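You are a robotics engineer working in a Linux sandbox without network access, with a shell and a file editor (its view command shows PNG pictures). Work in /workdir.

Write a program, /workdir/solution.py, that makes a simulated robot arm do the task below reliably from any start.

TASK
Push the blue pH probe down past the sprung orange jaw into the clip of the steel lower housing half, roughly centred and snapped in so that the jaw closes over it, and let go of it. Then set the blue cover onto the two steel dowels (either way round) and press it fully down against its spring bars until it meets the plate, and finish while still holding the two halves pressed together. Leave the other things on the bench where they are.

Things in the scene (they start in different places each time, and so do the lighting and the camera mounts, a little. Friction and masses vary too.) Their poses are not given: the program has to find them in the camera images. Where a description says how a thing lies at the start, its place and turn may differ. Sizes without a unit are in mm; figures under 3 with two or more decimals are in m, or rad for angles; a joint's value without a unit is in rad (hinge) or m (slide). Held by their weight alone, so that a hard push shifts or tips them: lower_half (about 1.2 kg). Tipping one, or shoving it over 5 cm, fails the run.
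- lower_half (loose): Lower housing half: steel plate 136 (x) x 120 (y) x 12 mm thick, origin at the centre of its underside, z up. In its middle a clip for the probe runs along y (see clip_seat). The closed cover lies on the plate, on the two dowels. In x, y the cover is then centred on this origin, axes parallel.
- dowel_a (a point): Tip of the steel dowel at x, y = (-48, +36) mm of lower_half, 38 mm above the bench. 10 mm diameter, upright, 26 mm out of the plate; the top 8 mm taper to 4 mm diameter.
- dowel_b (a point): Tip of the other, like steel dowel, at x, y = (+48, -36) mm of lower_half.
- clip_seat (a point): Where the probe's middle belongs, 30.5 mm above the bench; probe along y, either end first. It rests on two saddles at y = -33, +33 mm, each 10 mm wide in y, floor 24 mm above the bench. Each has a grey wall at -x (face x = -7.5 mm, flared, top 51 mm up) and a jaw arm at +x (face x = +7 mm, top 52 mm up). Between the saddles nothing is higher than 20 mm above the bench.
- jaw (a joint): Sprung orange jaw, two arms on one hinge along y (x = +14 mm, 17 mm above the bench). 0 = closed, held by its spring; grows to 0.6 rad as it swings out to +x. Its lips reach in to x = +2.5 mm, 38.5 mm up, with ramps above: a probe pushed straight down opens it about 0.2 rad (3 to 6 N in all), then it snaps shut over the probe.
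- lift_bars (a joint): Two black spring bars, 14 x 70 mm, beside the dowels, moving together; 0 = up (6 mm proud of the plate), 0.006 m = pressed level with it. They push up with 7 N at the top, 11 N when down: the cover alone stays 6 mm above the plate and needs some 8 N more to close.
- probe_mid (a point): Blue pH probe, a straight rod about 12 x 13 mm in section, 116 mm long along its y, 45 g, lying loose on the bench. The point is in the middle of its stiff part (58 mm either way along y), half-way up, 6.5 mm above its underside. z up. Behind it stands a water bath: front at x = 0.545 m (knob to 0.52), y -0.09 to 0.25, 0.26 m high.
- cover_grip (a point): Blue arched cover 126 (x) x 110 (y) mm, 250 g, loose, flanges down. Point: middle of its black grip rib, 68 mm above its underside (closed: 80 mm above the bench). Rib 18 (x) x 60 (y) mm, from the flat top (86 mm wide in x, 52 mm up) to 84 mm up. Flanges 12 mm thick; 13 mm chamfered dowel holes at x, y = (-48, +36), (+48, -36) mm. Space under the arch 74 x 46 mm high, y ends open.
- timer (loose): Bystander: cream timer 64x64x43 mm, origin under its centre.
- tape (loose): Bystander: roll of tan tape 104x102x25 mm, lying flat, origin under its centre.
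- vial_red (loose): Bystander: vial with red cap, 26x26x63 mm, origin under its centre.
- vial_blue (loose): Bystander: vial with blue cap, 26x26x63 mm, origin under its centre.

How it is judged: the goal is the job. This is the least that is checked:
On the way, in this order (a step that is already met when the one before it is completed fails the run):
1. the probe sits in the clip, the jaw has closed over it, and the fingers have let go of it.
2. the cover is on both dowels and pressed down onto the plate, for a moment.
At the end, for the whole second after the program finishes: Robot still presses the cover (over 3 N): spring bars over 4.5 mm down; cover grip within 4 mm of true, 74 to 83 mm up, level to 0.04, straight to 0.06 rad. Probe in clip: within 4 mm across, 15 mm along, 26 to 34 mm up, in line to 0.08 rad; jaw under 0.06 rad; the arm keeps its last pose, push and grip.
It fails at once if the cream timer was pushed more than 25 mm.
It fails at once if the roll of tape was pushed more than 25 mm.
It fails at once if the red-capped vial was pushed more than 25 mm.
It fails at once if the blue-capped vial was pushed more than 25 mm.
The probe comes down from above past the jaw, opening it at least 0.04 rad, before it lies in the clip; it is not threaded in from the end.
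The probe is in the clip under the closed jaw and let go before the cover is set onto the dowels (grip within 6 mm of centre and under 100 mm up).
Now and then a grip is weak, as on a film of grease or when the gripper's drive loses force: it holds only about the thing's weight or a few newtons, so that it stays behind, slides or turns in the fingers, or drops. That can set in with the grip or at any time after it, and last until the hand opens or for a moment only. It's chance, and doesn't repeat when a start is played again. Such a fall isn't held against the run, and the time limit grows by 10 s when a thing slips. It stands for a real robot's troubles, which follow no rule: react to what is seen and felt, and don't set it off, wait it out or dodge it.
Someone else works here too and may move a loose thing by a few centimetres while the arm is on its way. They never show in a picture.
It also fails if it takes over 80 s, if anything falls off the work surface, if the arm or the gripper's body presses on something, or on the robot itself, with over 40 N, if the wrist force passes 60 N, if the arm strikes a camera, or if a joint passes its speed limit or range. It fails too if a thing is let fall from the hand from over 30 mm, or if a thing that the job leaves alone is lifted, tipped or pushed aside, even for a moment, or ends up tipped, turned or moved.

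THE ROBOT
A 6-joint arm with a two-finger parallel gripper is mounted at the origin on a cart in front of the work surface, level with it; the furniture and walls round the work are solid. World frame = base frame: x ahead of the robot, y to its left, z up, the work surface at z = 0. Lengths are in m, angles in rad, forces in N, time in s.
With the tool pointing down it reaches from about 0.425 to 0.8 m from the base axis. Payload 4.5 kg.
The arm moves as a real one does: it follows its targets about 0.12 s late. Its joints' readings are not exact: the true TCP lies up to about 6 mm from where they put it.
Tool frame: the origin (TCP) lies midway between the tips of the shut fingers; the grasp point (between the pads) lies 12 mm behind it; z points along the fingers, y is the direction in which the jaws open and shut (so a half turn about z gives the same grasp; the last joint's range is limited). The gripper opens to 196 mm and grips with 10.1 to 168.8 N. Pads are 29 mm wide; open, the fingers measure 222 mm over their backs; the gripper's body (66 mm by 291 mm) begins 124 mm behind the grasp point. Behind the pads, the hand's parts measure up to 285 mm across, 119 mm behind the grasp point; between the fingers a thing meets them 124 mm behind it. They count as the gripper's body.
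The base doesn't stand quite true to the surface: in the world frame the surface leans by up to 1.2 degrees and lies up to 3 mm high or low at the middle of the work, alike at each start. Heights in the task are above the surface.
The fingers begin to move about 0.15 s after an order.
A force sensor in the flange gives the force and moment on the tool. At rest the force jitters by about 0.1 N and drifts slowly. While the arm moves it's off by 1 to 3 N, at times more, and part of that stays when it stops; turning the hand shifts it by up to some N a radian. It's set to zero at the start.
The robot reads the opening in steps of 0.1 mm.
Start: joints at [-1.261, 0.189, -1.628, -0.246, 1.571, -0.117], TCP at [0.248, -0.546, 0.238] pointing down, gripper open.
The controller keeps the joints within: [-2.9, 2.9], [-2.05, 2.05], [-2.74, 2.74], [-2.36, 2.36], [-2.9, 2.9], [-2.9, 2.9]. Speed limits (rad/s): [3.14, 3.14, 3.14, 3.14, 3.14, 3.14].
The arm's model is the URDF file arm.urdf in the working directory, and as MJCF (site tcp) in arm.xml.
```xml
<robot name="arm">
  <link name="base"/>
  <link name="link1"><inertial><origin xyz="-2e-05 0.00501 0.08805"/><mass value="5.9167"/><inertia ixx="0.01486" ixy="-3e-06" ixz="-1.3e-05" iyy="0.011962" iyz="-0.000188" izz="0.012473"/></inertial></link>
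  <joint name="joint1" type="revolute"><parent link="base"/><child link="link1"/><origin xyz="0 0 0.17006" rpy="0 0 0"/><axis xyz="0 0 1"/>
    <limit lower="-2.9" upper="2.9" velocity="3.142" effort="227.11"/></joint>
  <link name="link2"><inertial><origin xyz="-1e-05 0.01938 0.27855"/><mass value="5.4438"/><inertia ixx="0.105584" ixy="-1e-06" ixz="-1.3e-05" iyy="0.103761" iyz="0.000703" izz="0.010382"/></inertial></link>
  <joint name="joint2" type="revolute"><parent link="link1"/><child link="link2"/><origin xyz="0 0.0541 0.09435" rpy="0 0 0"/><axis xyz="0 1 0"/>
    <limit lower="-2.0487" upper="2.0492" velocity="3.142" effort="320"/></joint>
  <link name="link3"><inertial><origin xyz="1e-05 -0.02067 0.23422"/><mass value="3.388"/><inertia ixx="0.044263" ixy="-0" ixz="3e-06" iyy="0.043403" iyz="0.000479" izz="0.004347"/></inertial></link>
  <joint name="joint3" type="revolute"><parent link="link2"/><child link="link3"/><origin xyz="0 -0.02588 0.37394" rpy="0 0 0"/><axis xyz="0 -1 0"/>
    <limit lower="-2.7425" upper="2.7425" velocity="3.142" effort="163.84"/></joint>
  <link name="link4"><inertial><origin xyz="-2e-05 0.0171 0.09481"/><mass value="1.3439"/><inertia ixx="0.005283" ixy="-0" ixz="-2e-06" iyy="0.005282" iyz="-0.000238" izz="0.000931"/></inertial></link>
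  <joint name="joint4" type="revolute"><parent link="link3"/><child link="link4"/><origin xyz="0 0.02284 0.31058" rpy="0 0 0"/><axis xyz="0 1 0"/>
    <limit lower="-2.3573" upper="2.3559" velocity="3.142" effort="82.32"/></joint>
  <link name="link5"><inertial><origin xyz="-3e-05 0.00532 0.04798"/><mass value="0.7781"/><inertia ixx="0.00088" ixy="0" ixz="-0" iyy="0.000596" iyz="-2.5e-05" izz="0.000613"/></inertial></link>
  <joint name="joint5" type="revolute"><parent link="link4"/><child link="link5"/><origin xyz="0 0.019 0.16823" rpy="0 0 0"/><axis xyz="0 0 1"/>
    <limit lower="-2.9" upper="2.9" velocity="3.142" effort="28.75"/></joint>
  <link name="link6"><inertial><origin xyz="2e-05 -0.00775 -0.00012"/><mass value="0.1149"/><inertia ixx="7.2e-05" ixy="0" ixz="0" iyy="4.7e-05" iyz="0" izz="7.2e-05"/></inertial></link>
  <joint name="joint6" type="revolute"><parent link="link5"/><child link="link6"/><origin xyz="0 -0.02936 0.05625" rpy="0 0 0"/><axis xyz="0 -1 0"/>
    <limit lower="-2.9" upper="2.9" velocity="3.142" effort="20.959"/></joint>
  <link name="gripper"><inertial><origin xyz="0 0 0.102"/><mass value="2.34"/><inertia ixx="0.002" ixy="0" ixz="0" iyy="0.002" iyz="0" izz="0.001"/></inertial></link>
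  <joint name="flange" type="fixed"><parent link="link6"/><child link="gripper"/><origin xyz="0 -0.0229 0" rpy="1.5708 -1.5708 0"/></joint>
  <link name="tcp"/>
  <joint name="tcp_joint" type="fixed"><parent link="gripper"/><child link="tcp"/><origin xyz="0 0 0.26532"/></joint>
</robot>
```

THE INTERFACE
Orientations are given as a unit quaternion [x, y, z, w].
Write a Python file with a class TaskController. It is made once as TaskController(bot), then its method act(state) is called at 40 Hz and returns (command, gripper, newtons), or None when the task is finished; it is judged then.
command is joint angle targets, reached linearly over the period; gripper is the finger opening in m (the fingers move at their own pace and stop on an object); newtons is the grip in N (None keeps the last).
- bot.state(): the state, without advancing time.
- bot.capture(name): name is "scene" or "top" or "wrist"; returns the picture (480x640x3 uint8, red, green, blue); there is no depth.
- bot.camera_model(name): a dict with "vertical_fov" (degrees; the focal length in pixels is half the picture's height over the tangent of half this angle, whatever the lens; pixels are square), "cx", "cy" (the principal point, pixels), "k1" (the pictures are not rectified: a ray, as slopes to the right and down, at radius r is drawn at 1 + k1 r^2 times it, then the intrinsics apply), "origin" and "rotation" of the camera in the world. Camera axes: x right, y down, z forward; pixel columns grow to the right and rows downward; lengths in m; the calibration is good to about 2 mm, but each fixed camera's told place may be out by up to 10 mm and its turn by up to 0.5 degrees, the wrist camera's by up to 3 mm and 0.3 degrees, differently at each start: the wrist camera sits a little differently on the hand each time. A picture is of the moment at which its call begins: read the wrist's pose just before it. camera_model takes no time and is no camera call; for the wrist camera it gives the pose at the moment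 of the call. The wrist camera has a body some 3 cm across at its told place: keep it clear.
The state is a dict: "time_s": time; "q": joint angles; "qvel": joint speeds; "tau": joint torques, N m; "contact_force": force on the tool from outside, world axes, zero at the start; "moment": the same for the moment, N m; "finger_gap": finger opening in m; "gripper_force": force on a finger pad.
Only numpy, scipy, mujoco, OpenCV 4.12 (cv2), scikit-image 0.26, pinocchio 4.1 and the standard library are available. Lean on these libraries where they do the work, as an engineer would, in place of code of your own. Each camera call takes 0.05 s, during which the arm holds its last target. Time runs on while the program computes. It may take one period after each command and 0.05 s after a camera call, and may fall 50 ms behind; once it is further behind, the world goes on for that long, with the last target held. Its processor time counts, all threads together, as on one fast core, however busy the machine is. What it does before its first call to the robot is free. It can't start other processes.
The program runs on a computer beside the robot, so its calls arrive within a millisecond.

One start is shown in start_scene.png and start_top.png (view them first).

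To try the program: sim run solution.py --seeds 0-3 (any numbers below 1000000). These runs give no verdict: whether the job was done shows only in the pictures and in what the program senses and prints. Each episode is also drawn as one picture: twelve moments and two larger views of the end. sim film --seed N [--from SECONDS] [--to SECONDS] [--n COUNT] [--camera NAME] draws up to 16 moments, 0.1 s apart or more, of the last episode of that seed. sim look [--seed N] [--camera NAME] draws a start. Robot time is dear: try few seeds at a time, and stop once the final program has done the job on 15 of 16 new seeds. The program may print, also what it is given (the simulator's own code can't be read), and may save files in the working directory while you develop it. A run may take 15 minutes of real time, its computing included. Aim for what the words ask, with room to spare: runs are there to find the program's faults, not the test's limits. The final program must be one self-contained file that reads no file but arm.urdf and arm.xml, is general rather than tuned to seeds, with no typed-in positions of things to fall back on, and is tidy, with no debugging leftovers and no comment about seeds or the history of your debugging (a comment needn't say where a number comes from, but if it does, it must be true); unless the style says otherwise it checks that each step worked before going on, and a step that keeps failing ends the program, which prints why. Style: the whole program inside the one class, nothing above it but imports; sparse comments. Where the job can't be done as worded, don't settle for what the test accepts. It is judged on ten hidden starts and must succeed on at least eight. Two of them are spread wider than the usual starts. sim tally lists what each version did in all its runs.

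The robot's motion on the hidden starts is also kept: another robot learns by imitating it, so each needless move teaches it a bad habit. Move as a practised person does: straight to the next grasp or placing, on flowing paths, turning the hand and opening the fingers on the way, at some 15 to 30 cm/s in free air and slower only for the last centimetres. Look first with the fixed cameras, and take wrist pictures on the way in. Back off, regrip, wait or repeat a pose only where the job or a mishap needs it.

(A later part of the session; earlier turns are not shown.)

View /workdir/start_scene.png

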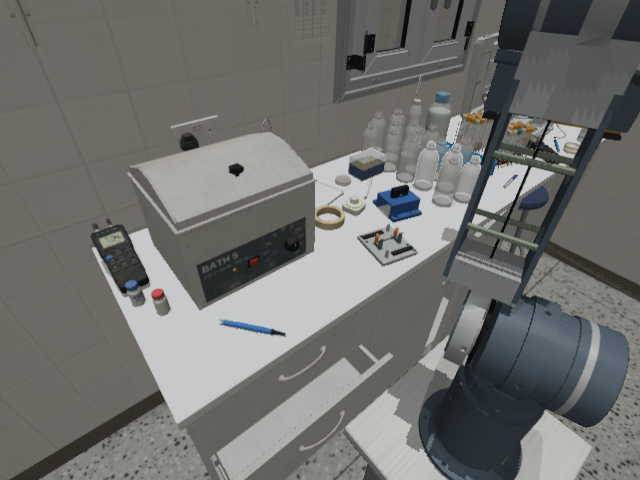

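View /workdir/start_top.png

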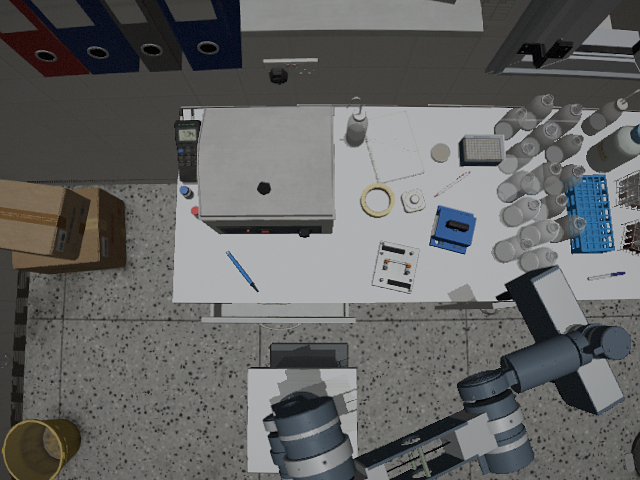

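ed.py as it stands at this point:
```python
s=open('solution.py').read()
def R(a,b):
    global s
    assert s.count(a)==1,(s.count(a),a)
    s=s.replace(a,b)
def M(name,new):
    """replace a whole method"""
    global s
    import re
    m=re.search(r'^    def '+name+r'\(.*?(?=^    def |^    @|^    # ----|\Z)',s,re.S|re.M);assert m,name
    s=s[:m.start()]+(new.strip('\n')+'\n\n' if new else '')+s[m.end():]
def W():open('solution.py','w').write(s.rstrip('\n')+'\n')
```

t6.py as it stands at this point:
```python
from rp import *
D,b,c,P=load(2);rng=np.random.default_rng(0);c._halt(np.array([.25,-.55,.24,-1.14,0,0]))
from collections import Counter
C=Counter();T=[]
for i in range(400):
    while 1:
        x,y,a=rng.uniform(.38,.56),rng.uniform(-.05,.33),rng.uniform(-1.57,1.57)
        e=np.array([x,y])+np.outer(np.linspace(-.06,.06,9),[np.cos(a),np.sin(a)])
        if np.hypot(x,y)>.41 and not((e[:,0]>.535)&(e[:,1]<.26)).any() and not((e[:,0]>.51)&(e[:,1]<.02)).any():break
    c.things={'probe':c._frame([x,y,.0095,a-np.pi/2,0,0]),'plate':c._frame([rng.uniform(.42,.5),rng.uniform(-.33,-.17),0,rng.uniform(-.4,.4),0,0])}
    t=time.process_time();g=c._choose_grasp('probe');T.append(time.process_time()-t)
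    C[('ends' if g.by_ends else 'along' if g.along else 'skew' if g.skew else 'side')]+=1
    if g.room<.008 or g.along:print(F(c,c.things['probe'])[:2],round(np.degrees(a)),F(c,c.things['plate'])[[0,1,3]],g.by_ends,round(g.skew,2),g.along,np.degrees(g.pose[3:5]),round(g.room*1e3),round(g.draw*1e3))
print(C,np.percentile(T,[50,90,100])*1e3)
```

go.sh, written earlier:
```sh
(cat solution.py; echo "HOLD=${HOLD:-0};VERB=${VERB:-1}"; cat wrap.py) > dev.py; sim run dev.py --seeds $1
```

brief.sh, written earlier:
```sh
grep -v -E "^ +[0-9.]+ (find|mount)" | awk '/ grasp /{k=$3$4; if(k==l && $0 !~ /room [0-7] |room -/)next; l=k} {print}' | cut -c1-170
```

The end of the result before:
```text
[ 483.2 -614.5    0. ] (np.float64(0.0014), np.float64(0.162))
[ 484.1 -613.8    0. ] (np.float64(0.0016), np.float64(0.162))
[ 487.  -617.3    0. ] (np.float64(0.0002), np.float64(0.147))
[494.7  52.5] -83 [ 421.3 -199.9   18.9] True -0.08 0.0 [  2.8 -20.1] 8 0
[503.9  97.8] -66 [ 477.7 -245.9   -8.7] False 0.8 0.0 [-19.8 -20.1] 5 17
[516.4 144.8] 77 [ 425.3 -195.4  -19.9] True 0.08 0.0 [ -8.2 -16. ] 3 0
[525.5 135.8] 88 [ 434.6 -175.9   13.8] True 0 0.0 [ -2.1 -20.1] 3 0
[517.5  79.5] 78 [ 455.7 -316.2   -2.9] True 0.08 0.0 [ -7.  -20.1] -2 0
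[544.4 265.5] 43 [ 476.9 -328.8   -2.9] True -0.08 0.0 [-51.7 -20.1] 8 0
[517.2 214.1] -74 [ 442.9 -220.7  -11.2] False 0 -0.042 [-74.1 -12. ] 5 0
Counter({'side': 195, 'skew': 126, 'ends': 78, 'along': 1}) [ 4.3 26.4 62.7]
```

```bash
cd /workdir; python - <<'E'
from ed import *
R("(900, -585, 168)","(900, -585, 165)")
M('_choose_turn','''
    def _choose_turn(self, name, held, start):
        """Which way round to place the thing: (room, turn). The camera had best face left or ahead."""
        by_ends, options = abs(held[1, 1]) > 0.7, []
        for turn in itertools.product((0.0, np.pi), (0.0, 0.12, -0.12) if by_ends else (0.0,)):
            pose = self._place_pose(name, held, turn)
            room = self._room(pose, 0.136 if by_ends else 0.04)
            cost = 0.2 * abs(pose[3] - start[3]) - np.sin(pose[3]) - np.cos(pose[3]) + abs(turn[1])
            options.append((-min(room, 0.008), cost, room, turn))
        return min(options)[2:]
''')
R("self._frame([*spot, turn, 0, 0])","self._frame([*spot, *turn, 0])")
R("yield self._choose_turn(name, grasp.frame, grasp.pose)[0]","yield self._choose_turn(name, grasp.frame, grasp.pose)[0] + 0.006")
W()
E
python t6.py; for s in 25 23 0 1; do sh go.sh $s | sh brief.sh; done
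```

```text
[494.7  52.5] -83 [ 421.3 -199.9   18.9] True -0.08 0.0 [  2.8 -20.1] 8 0
[503.9  97.8] -66 [ 477.7 -245.9   -8.7] False 0.8 0.0 [-19.8 -20.1] 5 17
[516.4 144.8] 77 [ 425.3 -195.4  -19.9] True 0.08 0.0 [ -8.2 -20.1] 3 0
[525.5 135.8] 88 [ 434.6 -175.9   13.8] True 0 0.0 [ -2.1 -20.1] 3 0
[517.5  79.5] 78 [ 455.7 -316.2   -2.9] True 0.08 0.0 [ -7.  -20.1] -2 0
[544.4 265.5] 43 [ 476.9 -328.8   -2.9] True -0.08 0.0 [-51.7 -20.1] 8 0
[517.2 214.1] -74 [ 442.9 -220.7  -11.2] False 0 -0.042 [-74.1 -12. ] 5 0
Counter({'side': 195, 'skew': 123, 'ends': 81, 'along': 1}) [ 4.1 26.5 66.4]
seed 25: ran (21.55 s, 0.38 s of it while the program computed)
  peaks (forces smoothed over 0.04 s; joint_speed as a share of its limit): {'wrist_N': 19.76, 'joint_speed': 0.55}
  printed:
    Probe clipped in, cover pressed down.
    saved r5
    0.00 grasp probe side [418.  -32.3   4.   49.1  -4.    0. ] skew -0.4 al 0.0 room 15 open 51 draw 0 cpu 0.012
    1.20 track plate True 0.55 (1.0, 111, 1.0) [ 451.4 -279.8   -0.4 -186.5   -0.     0. ] hand [ 280.1 -442.4  214.7  -41.3]
    2.33 track probe True 0.87 (0.99, 97, 0.1) [425.6 -29.5   9.5 162.1   0.    0. ] hand [ 370.3 -148.6  146.5   27.3]
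    2.77 track probe True 0.8 (0.97, 95, 0.1) [423.9 -30.4   9.5 162.2   0.   -0. ] hand [407.  -53.5 113.6  48.4]
    3.17 track probe True 0.62 (0.93, 65, 0.1) [423.6 -30.9   9.5 162.2   0.   -0. ] hand [420.2 -36.3  58.3  49.3]
    4.72 feel True dz 0.1 z 4.1 [-1.2  0.3  5.3]
    5.25 closed 0.012194 34.963383078575134
    7.03 held (0.78, 28, 0.3) [-0.8  0.3  4.9 90.  -0.   4. ] jaw 0
    7.03 track plate False 0.27 (0.51, 35, 1.4) [ 451.4 -279.8   -0.4 -186.5   -0.     0. ] hand [ 442.8 -225.2  171.2   74.1]
    7.53 held (0.91, 32, 0.3) [-1.3  0.2  4.9 90.  -0.   4. ] jaw 0
    7.53 track plate True 0.66 (1.0, 114, 0.6) [ 447.1 -278.5    0.7 -186.2   -0.    -0. ] hand [ 449.8 -296.1  114.2   83.4]
    7.75 held (0.83, 29, 0.3) [-1.2  0.2  4.9 90.1 -0.   4. ] jaw -1.0
    7.75 track plate True 0.59 (1.0, 104, 0.5) [ 447.1 -278.5    0.9 -186.1   -0.    -0. ] hand [ 450.6 -285.4   84.8   83.6]
    9.45 feel True dz 0.6 z 27.2 [-0.9  2.5 11.8]
    9.68 grasp cover side [ 516.6 -450.    55.   -18.     0.     0. ] skew 0.0 al 0.0 room 21 open 44 draw 0 cpu 0.000
    10.68 track plate True 0.63 (1.0, 104, 0.6) [ 448.5 -278.2    1.6 -186.2   -0.    -0. ] hand [ 459.3 -321.4  117.5   55.9]
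    10.68 track probe True 0.77 (0.86, 84, 1.9) [ 448.7 -277.3   30.5 -185.9    0.     0. ] hand [ 459.3 -321.4  117.5   55.9]
    10.93 track cover True 0.56 (0.8, 111, 0.1) [ 517.5 -450.4    3.    70.1   -0.     0. ] hand [ 468.2 -358.   124.7   33.2]
    11.55 track cover True 0.71 (0.95, 157, 3.5) [ 519.3 -451.9   -3.    69.9   -0.     0. ] hand [ 495.1 -440.7  133.7  -17.5]
    11.90 track cover True 0.55 (0.99, 113, 1.6) [ 519.1 -451.9   -1.5   70.2   -0.     0. ] hand [ 517.2 -450.9   98.2  -19.9]
    13.15 feel True dz 0.1 z 50.6 [-1.1  1.4  5.1]
    13.88 closed 0.017822 59.98013377189636
    15.15 held (0.93, 104, 0.3) [  0.9   0.9 -52.7  89.9  -0.    0. ] jaw -1.0
    15.15 track plate True 0.81 (1.0, 136, 0.5) [ 449.6 -278.3    1.9 -186.2   -0.    -0. ] hand [ 471.  -391.8  117.6   43.4]
    15.80 held (0.95, 106, 0.3) [  1.2   0.7 -52.6  89.9  -0.    0. ] jaw -1.0
    15.80 track plate False 0.28 (0.39, 24, 0.9) [ 449.6 -278.3    1.9 -186.2   -0.    -0. ] hand [ 446.  -322.2  121.7   83.7]
    18.02 feel False dz 2.6 z 69.2 [-2.7  2.2  7.1]
    20.25 press True dz -1.9 [-5.9  3.1 20.8] tilt [-1.3, 1.05]
seed 25 drawn, picture: /workdir/pics/film_11_25.png
1 run
seed 23: ran (32.58 s, 0.36 s of it while the program computed)
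  peaks (forces smoothed over 0.04 s; joint_speed as a share of its limit): {'wrist_N': 21.13, 'joint_speed': 0.56}; upsets: ['probe was moved 27 mm at 3.2 s']
  printed:
    9.2 s: the probe was hemmed in and had to be moved into the open first
    Probe clipped in, cover pressed down.
    saved r6
    0.00 grasp probe side [531.3 316.1   6.   -7.6 -12.   -0. ] skew 0.6 al 0.0 room 12 open 60 draw 0 cpu 0.044
    1.53 track plate True 0.57 (0.83, 95, 1.5) [ 462.8 -198.3   -0.8 -196.2    0.    -0. ] hand [ 306.8 -347.   213.1  -52.2]
    3.58 track probe True 0.79 (0.91, 89, 0.1) [557.7 325.7   9.5  45.8   0.   -0. ] hand [466.5 199.7 142.6 -15.6]
    3.58 grasp probe side [527.5 355.    3.  -44.2  -0.   -0. ] skew 0.0 al 0.042 room 7 open 38 draw 0 cpu 0.044
    4.46 track probe True 0.84 (0.96, 94, 0.1) [556.4 326.    9.5  46.1   0.   -0. ] hand [506.8 363.9 117.7 -41.9]
    4.46 grasp probe side [526.1 355.1   3.  -43.9  -0.   -0. ] skew 0.0 al 0.042 room 7 open 38 draw 0 cpu 0.044
    4.91 track probe True 0.88 (0.93, 91, 0.1) [556.5 326.4   9.5  46.2   0.   -0. ] hand [521.2 360.7  57.  -44. ]
    4.91 grasp probe side [526.1 355.4   3.  -43.8  -0.   -0. ] skew 0.0 al 0.042 room 7 open 38 draw 0 cpu 0.040
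    6.46 feel True dz 0.2 z 3.2 [-6.7 -1.8 10.5]
    6.96 closed 0.012194 34.97297644615173
    10.98 feel True dz 1.5 z 4.5 [-8.1  2.4  8. ]
    12.63 track plate False 0.01 None [ 462.8 -198.3   -0.8 -196.2    0.    -0. ] hand [391.7 209.9 198.6  -0. ]
    12.63 track probe True 0.78 (0.95, 93, 0.1) [475.4 209.6   9.5  90.1   0.   -0. ] hand [391.7 209.9 198.6  -0. ]
    13.13 track probe True 0.85 (0.94, 92, 0.1) [475.3 209.8   9.5  90.1   0.   -0. ] hand [402.1 211.  185.2   0. ]
    13.68 track probe True 0.76 (0.98, 90, 0.1) [474.7 210.5   9.5  90.    0.   -0. ] hand [447.4 210.8 117.2   0.1]
    14.08 track probe True 0.57 (0.91, 62, 0.1) [474.8 210.9   9.5  90.1   0.   -0. ] hand [466.8 211.1  60.2   0.1]
    15.66 feel True dz 0.2 z 5.2 [-8.3  3.   6.5]
    16.13 closed 0.012194 34.997406005859375
    18.03 held (0.89, 34, 0.3) [ 1.3  0.5  3.6 90.   0.   8. ] jaw 0
    18.03 track plate False 0.26 (0.34, 29, 1.4) [ 462.8 -198.3   -0.8 -196.2    0.    -0. ] hand [411.8 -81.4 108.1  50.3]
    18.36 held (0.89, 34, 0.3) [ 1.2  0.5  3.6 89.9  0.   8. ] jaw 0
    18.36 track plate True 0.39 (1.0, 68, 1.5) [ 463.4 -188.    -0.5 -196.4    0.    -0. ] hand [ 437.2 -165.   111.    64.8]
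    18.83 held (0.81, 29, 0.3) [ 0.9  0.6  3.7 89.8  0.   8. ] jaw -1.0
    18.83 track plate True 0.6 (1.0, 101, 0.5) [ 463.5 -187.4    0.7 -196.5    0.    -0. ] hand [ 463.  -195.1   82.9   73.7]
    20.56 feel True dz 0.5 z 27.9 [-14.4   1.7  11.1]
    20.78 grasp cover side [ 576.  -356.7   55.   -30.     0.     0. ] skew 0.0 al 0.0 room 39 open 44 draw 0 cpu 0.001
    22.31 track cover True 0.8 (0.96, 185, 3.0) [ 574.  -353.6   -4.1   58.5    0.     0. ] hand [ 527.9 -300.   132.5   -2.4]
    22.71 track cover True 0.72 (0.95, 136, 2.5) [ 574.6 -352.9   -4.4   58.3    0.     0. ] hand [ 557.7 -342.7  125.7  -29.7]
    22.96 track cover True 0.56 (0.96, 111, 1.8) [ 574.2 -352.6   -3.2   58.4    0.     0. ] hand [ 571.7 -351.9   99.1  -31.5]
    24.06 feel True dz 1.7 z 50.5 [-4.   4.7  5.9]
    24.73 closed 0.017822 59.990414560692216
    25.98 held (0.91, 103, 0.3) [  1.    0.5 -52.7  89.8  -0.    0. ] jaw -1.0
    25.98 track plate True 0.64 (1.0, 108, 0.6) [ 466.5 -188.2    2.2 -196.7   -0.    -0. ] hand [ 498.2 -298.2  116.5   29.4]
    26.66 held (0.81, 92, 0.3) [  1.6   0.1 -52.7  89.9  -0.    0. ] jaw -1.0
    26.66 track plate False 0.34 (0.53, 46, 0.9) [ 466.5 -188.2    2.2 -196.7   -0.    -0. ] hand [ 454.  -233.9  122.1   73.2]
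    28.88 feel False dz 2.7 z 69.6 [-15.9   2.6   6.1]
    31.28 press True dz -1.8 [-7.8  2.7 21.4] tilt [-1.05, 1.23]
seed 23 drawn, picture: /workdir/pics/film_12_23.png
1 run
seed 0: ran (26.14 s, 0.29 s of it while the program computed)
  peaks (forces smoothed over 0.04 s; joint_speed as a share of its limit): {'wrist_N': 21.82, 'joint_speed': 0.39}
  printed:
    BIG FORCE 5.5417 [-21.4 -17.2  23.8] 0.00 find cover True [ 470.  -485.7    3.    12.     0.     0. ]
    0.00 grasp probe side [420.  272.1   4.   36.5  -4.    0. ] skew -0.2 al 0.0 room 19 open 44 draw 0 cpu 0.004
    1.32 track plate True 0.64 (1.0, 121, 0.9) [ 486.6 -269.9   -1.7 -200.5   -0.    -0. ] hand [ 278.4 -383.3  215.7  -44.8]
    3.24 track probe True 0.85 (0.95, 93, 0.1) [410.  263.3   9.5 136.9   0.    0. ] hand [375.3 141.4 140.8  22.3]
    3.74 track probe True 0.87 (0.99, 97, 0.1) [408.5 261.8   9.5 137.    0.    0. ] hand [390.9 246.4 115.   35.3]
    3.74 grasp probe side [408.5 261.8   3.   47.    0.   -0. ] skew 0.0 al 0.0 room 7 open 38 draw 0 cpu 0.004
    4.17 track probe True 0.66 (1.0, 72, 0.1) [408.2 261.8   9.5 137.    0.    0. ] hand [403.2 258.   57.4  43.7]
    4.17 grasp probe side [408.2 261.8   3.   47.    0.   -0. ] skew 0.0 al 0.0 room 7 open 38 draw 0 cpu 0.004
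    5.52 feel True dz 1.6 z 4.6 [-17.5 -14.4  15.8]
    15.8 s: a slip while carrying the cover
    Probe clipped in, cover pressed down.
    saved r7
    1.32 track plate True 0.64 (1.0, 121, 0.9) [ 486.6 -269.9   -1.7 -200.5   -0.    -0. ] hand [ 278.4 -383.3  215.7  -44.8]
    3.24 track probe True 0.85 (0.95, 93, 0.1) [410.  263.3   9.5 136.9   0.    0. ] hand [375.3 141.4 140.8  22.3]
    3.74 track probe True 0.87 (0.99, 97, 0.1) [408.5 261.8   9.5 137.    0.    0. ] hand [390.9 246.4 115.   35.3]
    3.74 grasp probe side [408.5 261.8   3.   47.    0.   -0. ] skew 0.0 al 0.0 room 7 open 38 draw 0 cpu 0.004
    4.17 track probe True 0.66 (1.0, 72, 0.1) [408.2 261.8   9.5 137.    0.    0. ] hand [403.2 258.   57.4  43.7]
    4.17 grasp probe side [408.2 261.8   3.   47.    0.   -0. ] skew 0.0 al 0.0 room 7 open 38 draw 0 cpu 0.004
    5.52 feel True dz 1.6 z 4.6 [-17.5 -14.4  15.8]
    5.99 closed 0.012194 34.97379004955292
    8.82 held (0.94, 34, 0.3) [ 1.   0.2  5.8 90.  -0.   0. ] jaw 0
    8.82 track plate True 0.24 (1.0, 68, 1.3) [ 482.3 -269.3   -1.6 -200.3   -0.    -0. ] hand [ 472.  -223.9  171.4   66.9]
    9.29 held (0.97, 35, 0.3) [ 1.1  0.1  5.8 90.  -0.   0. ] jaw -1.0
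    9.29 track plate True 0.67 (0.99, 117, 0.5) [ 483.1 -268.8   -0.2 -200.3   -0.     0. ] hand [ 478.2 -285.8  112.1   69.6]
    9.52 held (1.0, 36, 0.3) [ 0.8  0.   5.8 90.1 -0.   0. ] jaw -1.0
    9.52 track plate True 0.51 (1.0, 108, 0.5) [ 483.2 -268.8   -0.  -200.3   -0.     0. ] hand [ 481.2 -276.    82.8   69.8]
    11.07 feel True dz 3.1 z 27.8 [-10.4  -9.1  11.8]
    11.29 grasp cover side [ 470.  -485.7   55.   102.     0.     0. ] skew 0.0 al 0.0 room 45 open 44 draw 0 cpu 0.001
    12.12 track plate True 0.78 (1.0, 136, 0.5) [ 484.  -269.1    0.1 -200.3   -0.     0. ] hand [ 483.5 -307.8  112.7   74.8]
    12.12 track probe True 0.83 (0.88, 86, 2.2) [ 484.5 -269.1   29.1 -200.6    0.2    0. ] hand [ 483.5 -307.8  112.7   74.8]
    12.42 track cover False 0.09 None [ 470.  -485.7    3.    12.     0.     0. ] hand [ 480.8 -389.1  124.9   85.5]
    12.69 track cover True 0.45 (0.95, 95, 1.6) [ 460.3 -487.1   -0.1    8.5   -0.     0. ] hand [ 478.6 -465.   134.8   95.5]
    13.22 track cover True 0.53 (1.0, 117, 1.5) [ 460.8 -487.1   -0.1    8.7   -0.     0. ] hand [ 461.8 -488.9  102.8   98.8]
    14.57 feel True dz -0.4 z 51.5 [ -6.8 -12.3   6.6]
    15.29 closed 0.017822 59.85242307186127
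    16.99 track plate False 0.12 None [ 484.  -269.1    0.1 -200.3   -0.     0. ] hand [ 467.1 -523.6  199.3   98.2]
    16.99 track cover True 0.78 (0.97, 187, 4.8) [ 459.2 -487.3   -4.2    8.6    0.     0. ] hand [ 467.1 -523.6  199.3   98.2]
    17.59 track cover True 0.81 (0.97, 164, 3.4) [ 459.2 -487.4   -4.8    8.5    0.     0. ] hand [ 464.8 -521.   166.5   98.3]
    17.89 track cover True 0.72 (0.99, 143, 2.6) [ 459.3 -487.6   -4.9    8.4    0.     0. ] hand [ 461.6 -509.1  125.8   98.5]
    18.17 track cover True 0.56 (0.97, 113, 2.0) [ 459.2 -487.6   -3.5    8.5    0.     0. ] hand [ 458.9 -490.4   97.3   98.5]
    19.14 feel True dz 3.0 z 51.5 [ -7.2 -12.6   7.3]
    19.82 closed 0.017822 59.85186159610748
    20.79 held (0.99, 112, 0.3) [  0.2   1.1 -52.7 -89.9   0.    0. ] jaw -1.0
    20.79 track plate True 0.79 (1.0, 136, 0.5) [ 484.7 -269.2   -0.4 -200.4   -0.     0. ] hand [ 458.8 -378.4  118.1   77.3]
    21.12 held (0.92, 104, 0.3) [  0.2   1.1 -52.7 -89.9   0.    0. ] jaw -1.0
    21.12 track plate False 0.31 (0.33, 26, 1.0) [ 484.7 -269.2   -0.4 -200.4   -0.     0. ] hand [ 469.5 -312.3  120.    69.8]
    23.34 feel False dz 2.9 z 67.2 [-12.2  -8.1   7.6]
    24.84 press True dz 0.2 [-6.7  3.8 20.9] tilt [0.3, 0.65]
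seed 0 drawn, picture: /workdir/pics/film_13_0.png
1 run
seed 1: ran (23.24 s, 0.29 s of it while the program computed)
  peaks (forces smoothed over 0.04 s; joint_speed as a share of its limit): {'wrist_N': 20.05, 'joint_speed': 0.57}
  printed:
    Probe clipped in, cover pressed down.
    saved r8
    0.00 grasp probe side [451.2 212.2   5.   25.1  -8.    0. ] skew -0.4 al 0.0 room 19 open 51 draw 0 cpu 0.016
    1.24 track plate True 0.64 (1.0, 120, 1.0) [ 436.  -232.5   -0.4   16.9    0.     0. ] hand [ 281.6 -405.4  217.6  -48.5]
    3.07 track probe True 0.84 (0.96, 94, 0.1) [460.7 198.4   9.5 138.3   0.    0. ] hand [397.6  86.7 142.8  11.4]
    3.59 track probe True 0.73 (0.98, 86, 0.1) [458.9 197.5   9.5 138.5   0.    0. ] hand [434.2 187.4 115.8  25. ]
    4.02 track probe True 0.57 (0.94, 62, 0.1) [458.9 197.6   9.5 138.4  -0.    0. ] hand [453.4 194.4  58.6  25.6]
    5.52 feel True dz 0.5 z 5.6 [-3.1  5.3  8.4]
    6.04 closed 0.012194 34.96979355812073
    8.44 held (0.92, 33, 0.3) [-0.3  0.5  3.9 90.   0.   8. ] jaw 0
    8.44 track plate False 0.13 None [ 436.  -232.5   -0.4   16.9    0.     0. ] hand [ 445.6 -173.8  171.2   93. ]
    8.94 held (0.89, 32, 0.3) [-0.6  0.5  3.9 90.  -0.   8. ] jaw 0
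    8.94 track plate True 0.67 (0.99, 107, 0.6) [ 432.4 -231.9    0.8   17.1    0.     0. ] hand [ 441.6 -247.9  116.5  106.7]
    9.19 held (0.83, 30, 0.3) [-0.5  0.4  3.9 90.  -0.   8. ] jaw 1.0
    9.19 track plate True 0.6 (0.99, 99, 0.5) [ 432.3 -231.8    1.1   17.1    0.     0. ] hand [ 437.2 -236.8   84.   106.9]
    10.82 feel True dz 0.8 z 28.6 [-7.5 11.2 11.3]
    11.04 grasp cover side [ 578.2 -347.6   55.   -42.     0.     0. ] skew 0.0 al 0.0 room 73 open 44 draw 0 cpu 0.003
    13.07 track cover True 0.68 (0.94, 191, 3.0) [ 582.9 -365.3   -2.3   47.1    0.     0. ] hand [ 533.6 -310.2  134.8  -15.3]
    13.47 track cover True 0.66 (0.93, 153, 2.4) [ 583.4 -365.3   -2.9   47.     0.     0. ] hand [ 566.6 -344.7  126.7  -41.4]
    13.72 track cover True 0.54 (1.0, 117, 1.5) [ 583.2 -364.7   -3.2   47.     0.     0. ] hand [ 580.9 -362.7  100.4  -42.8]
    14.84 feel True dz 1.6 z 50.4 [0.4 3.  5.5]
    15.54 closed 0.017822 59.96833920478821
    17.17 held (0.82, 93, 0.3) [  1.7   0.4 -52.7  89.9  -0.    0. ] jaw 1.0
    17.17 track plate True 0.75 (1.0, 134, 0.5) [ 435.3 -230.6    1.9   17.1    0.     0. ] hand [ 501.7 -325.9  117.6   52.3]
    17.97 held (0.89, 102, 0.3) [  1.9   0.2 -52.7  90.   -0.    0. ] jaw 1.0
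    17.97 track plate True 0.31 (0.98, 51, 0.8) [ 433.7 -231.2    1.5   17.     0.     0. ] hand [ 449.3 -275.6  122.2  107. ]
    20.19 feel False dz 2.5 z 68.7 [-8.7 11.5  6.7]
    21.94 press True dz -0.9 [-6.6  3.  20.1] tilt [-1.62, 0.93]
seed 1 drawn, picture: /workdir/pics/film_14_1.png
1 run
```

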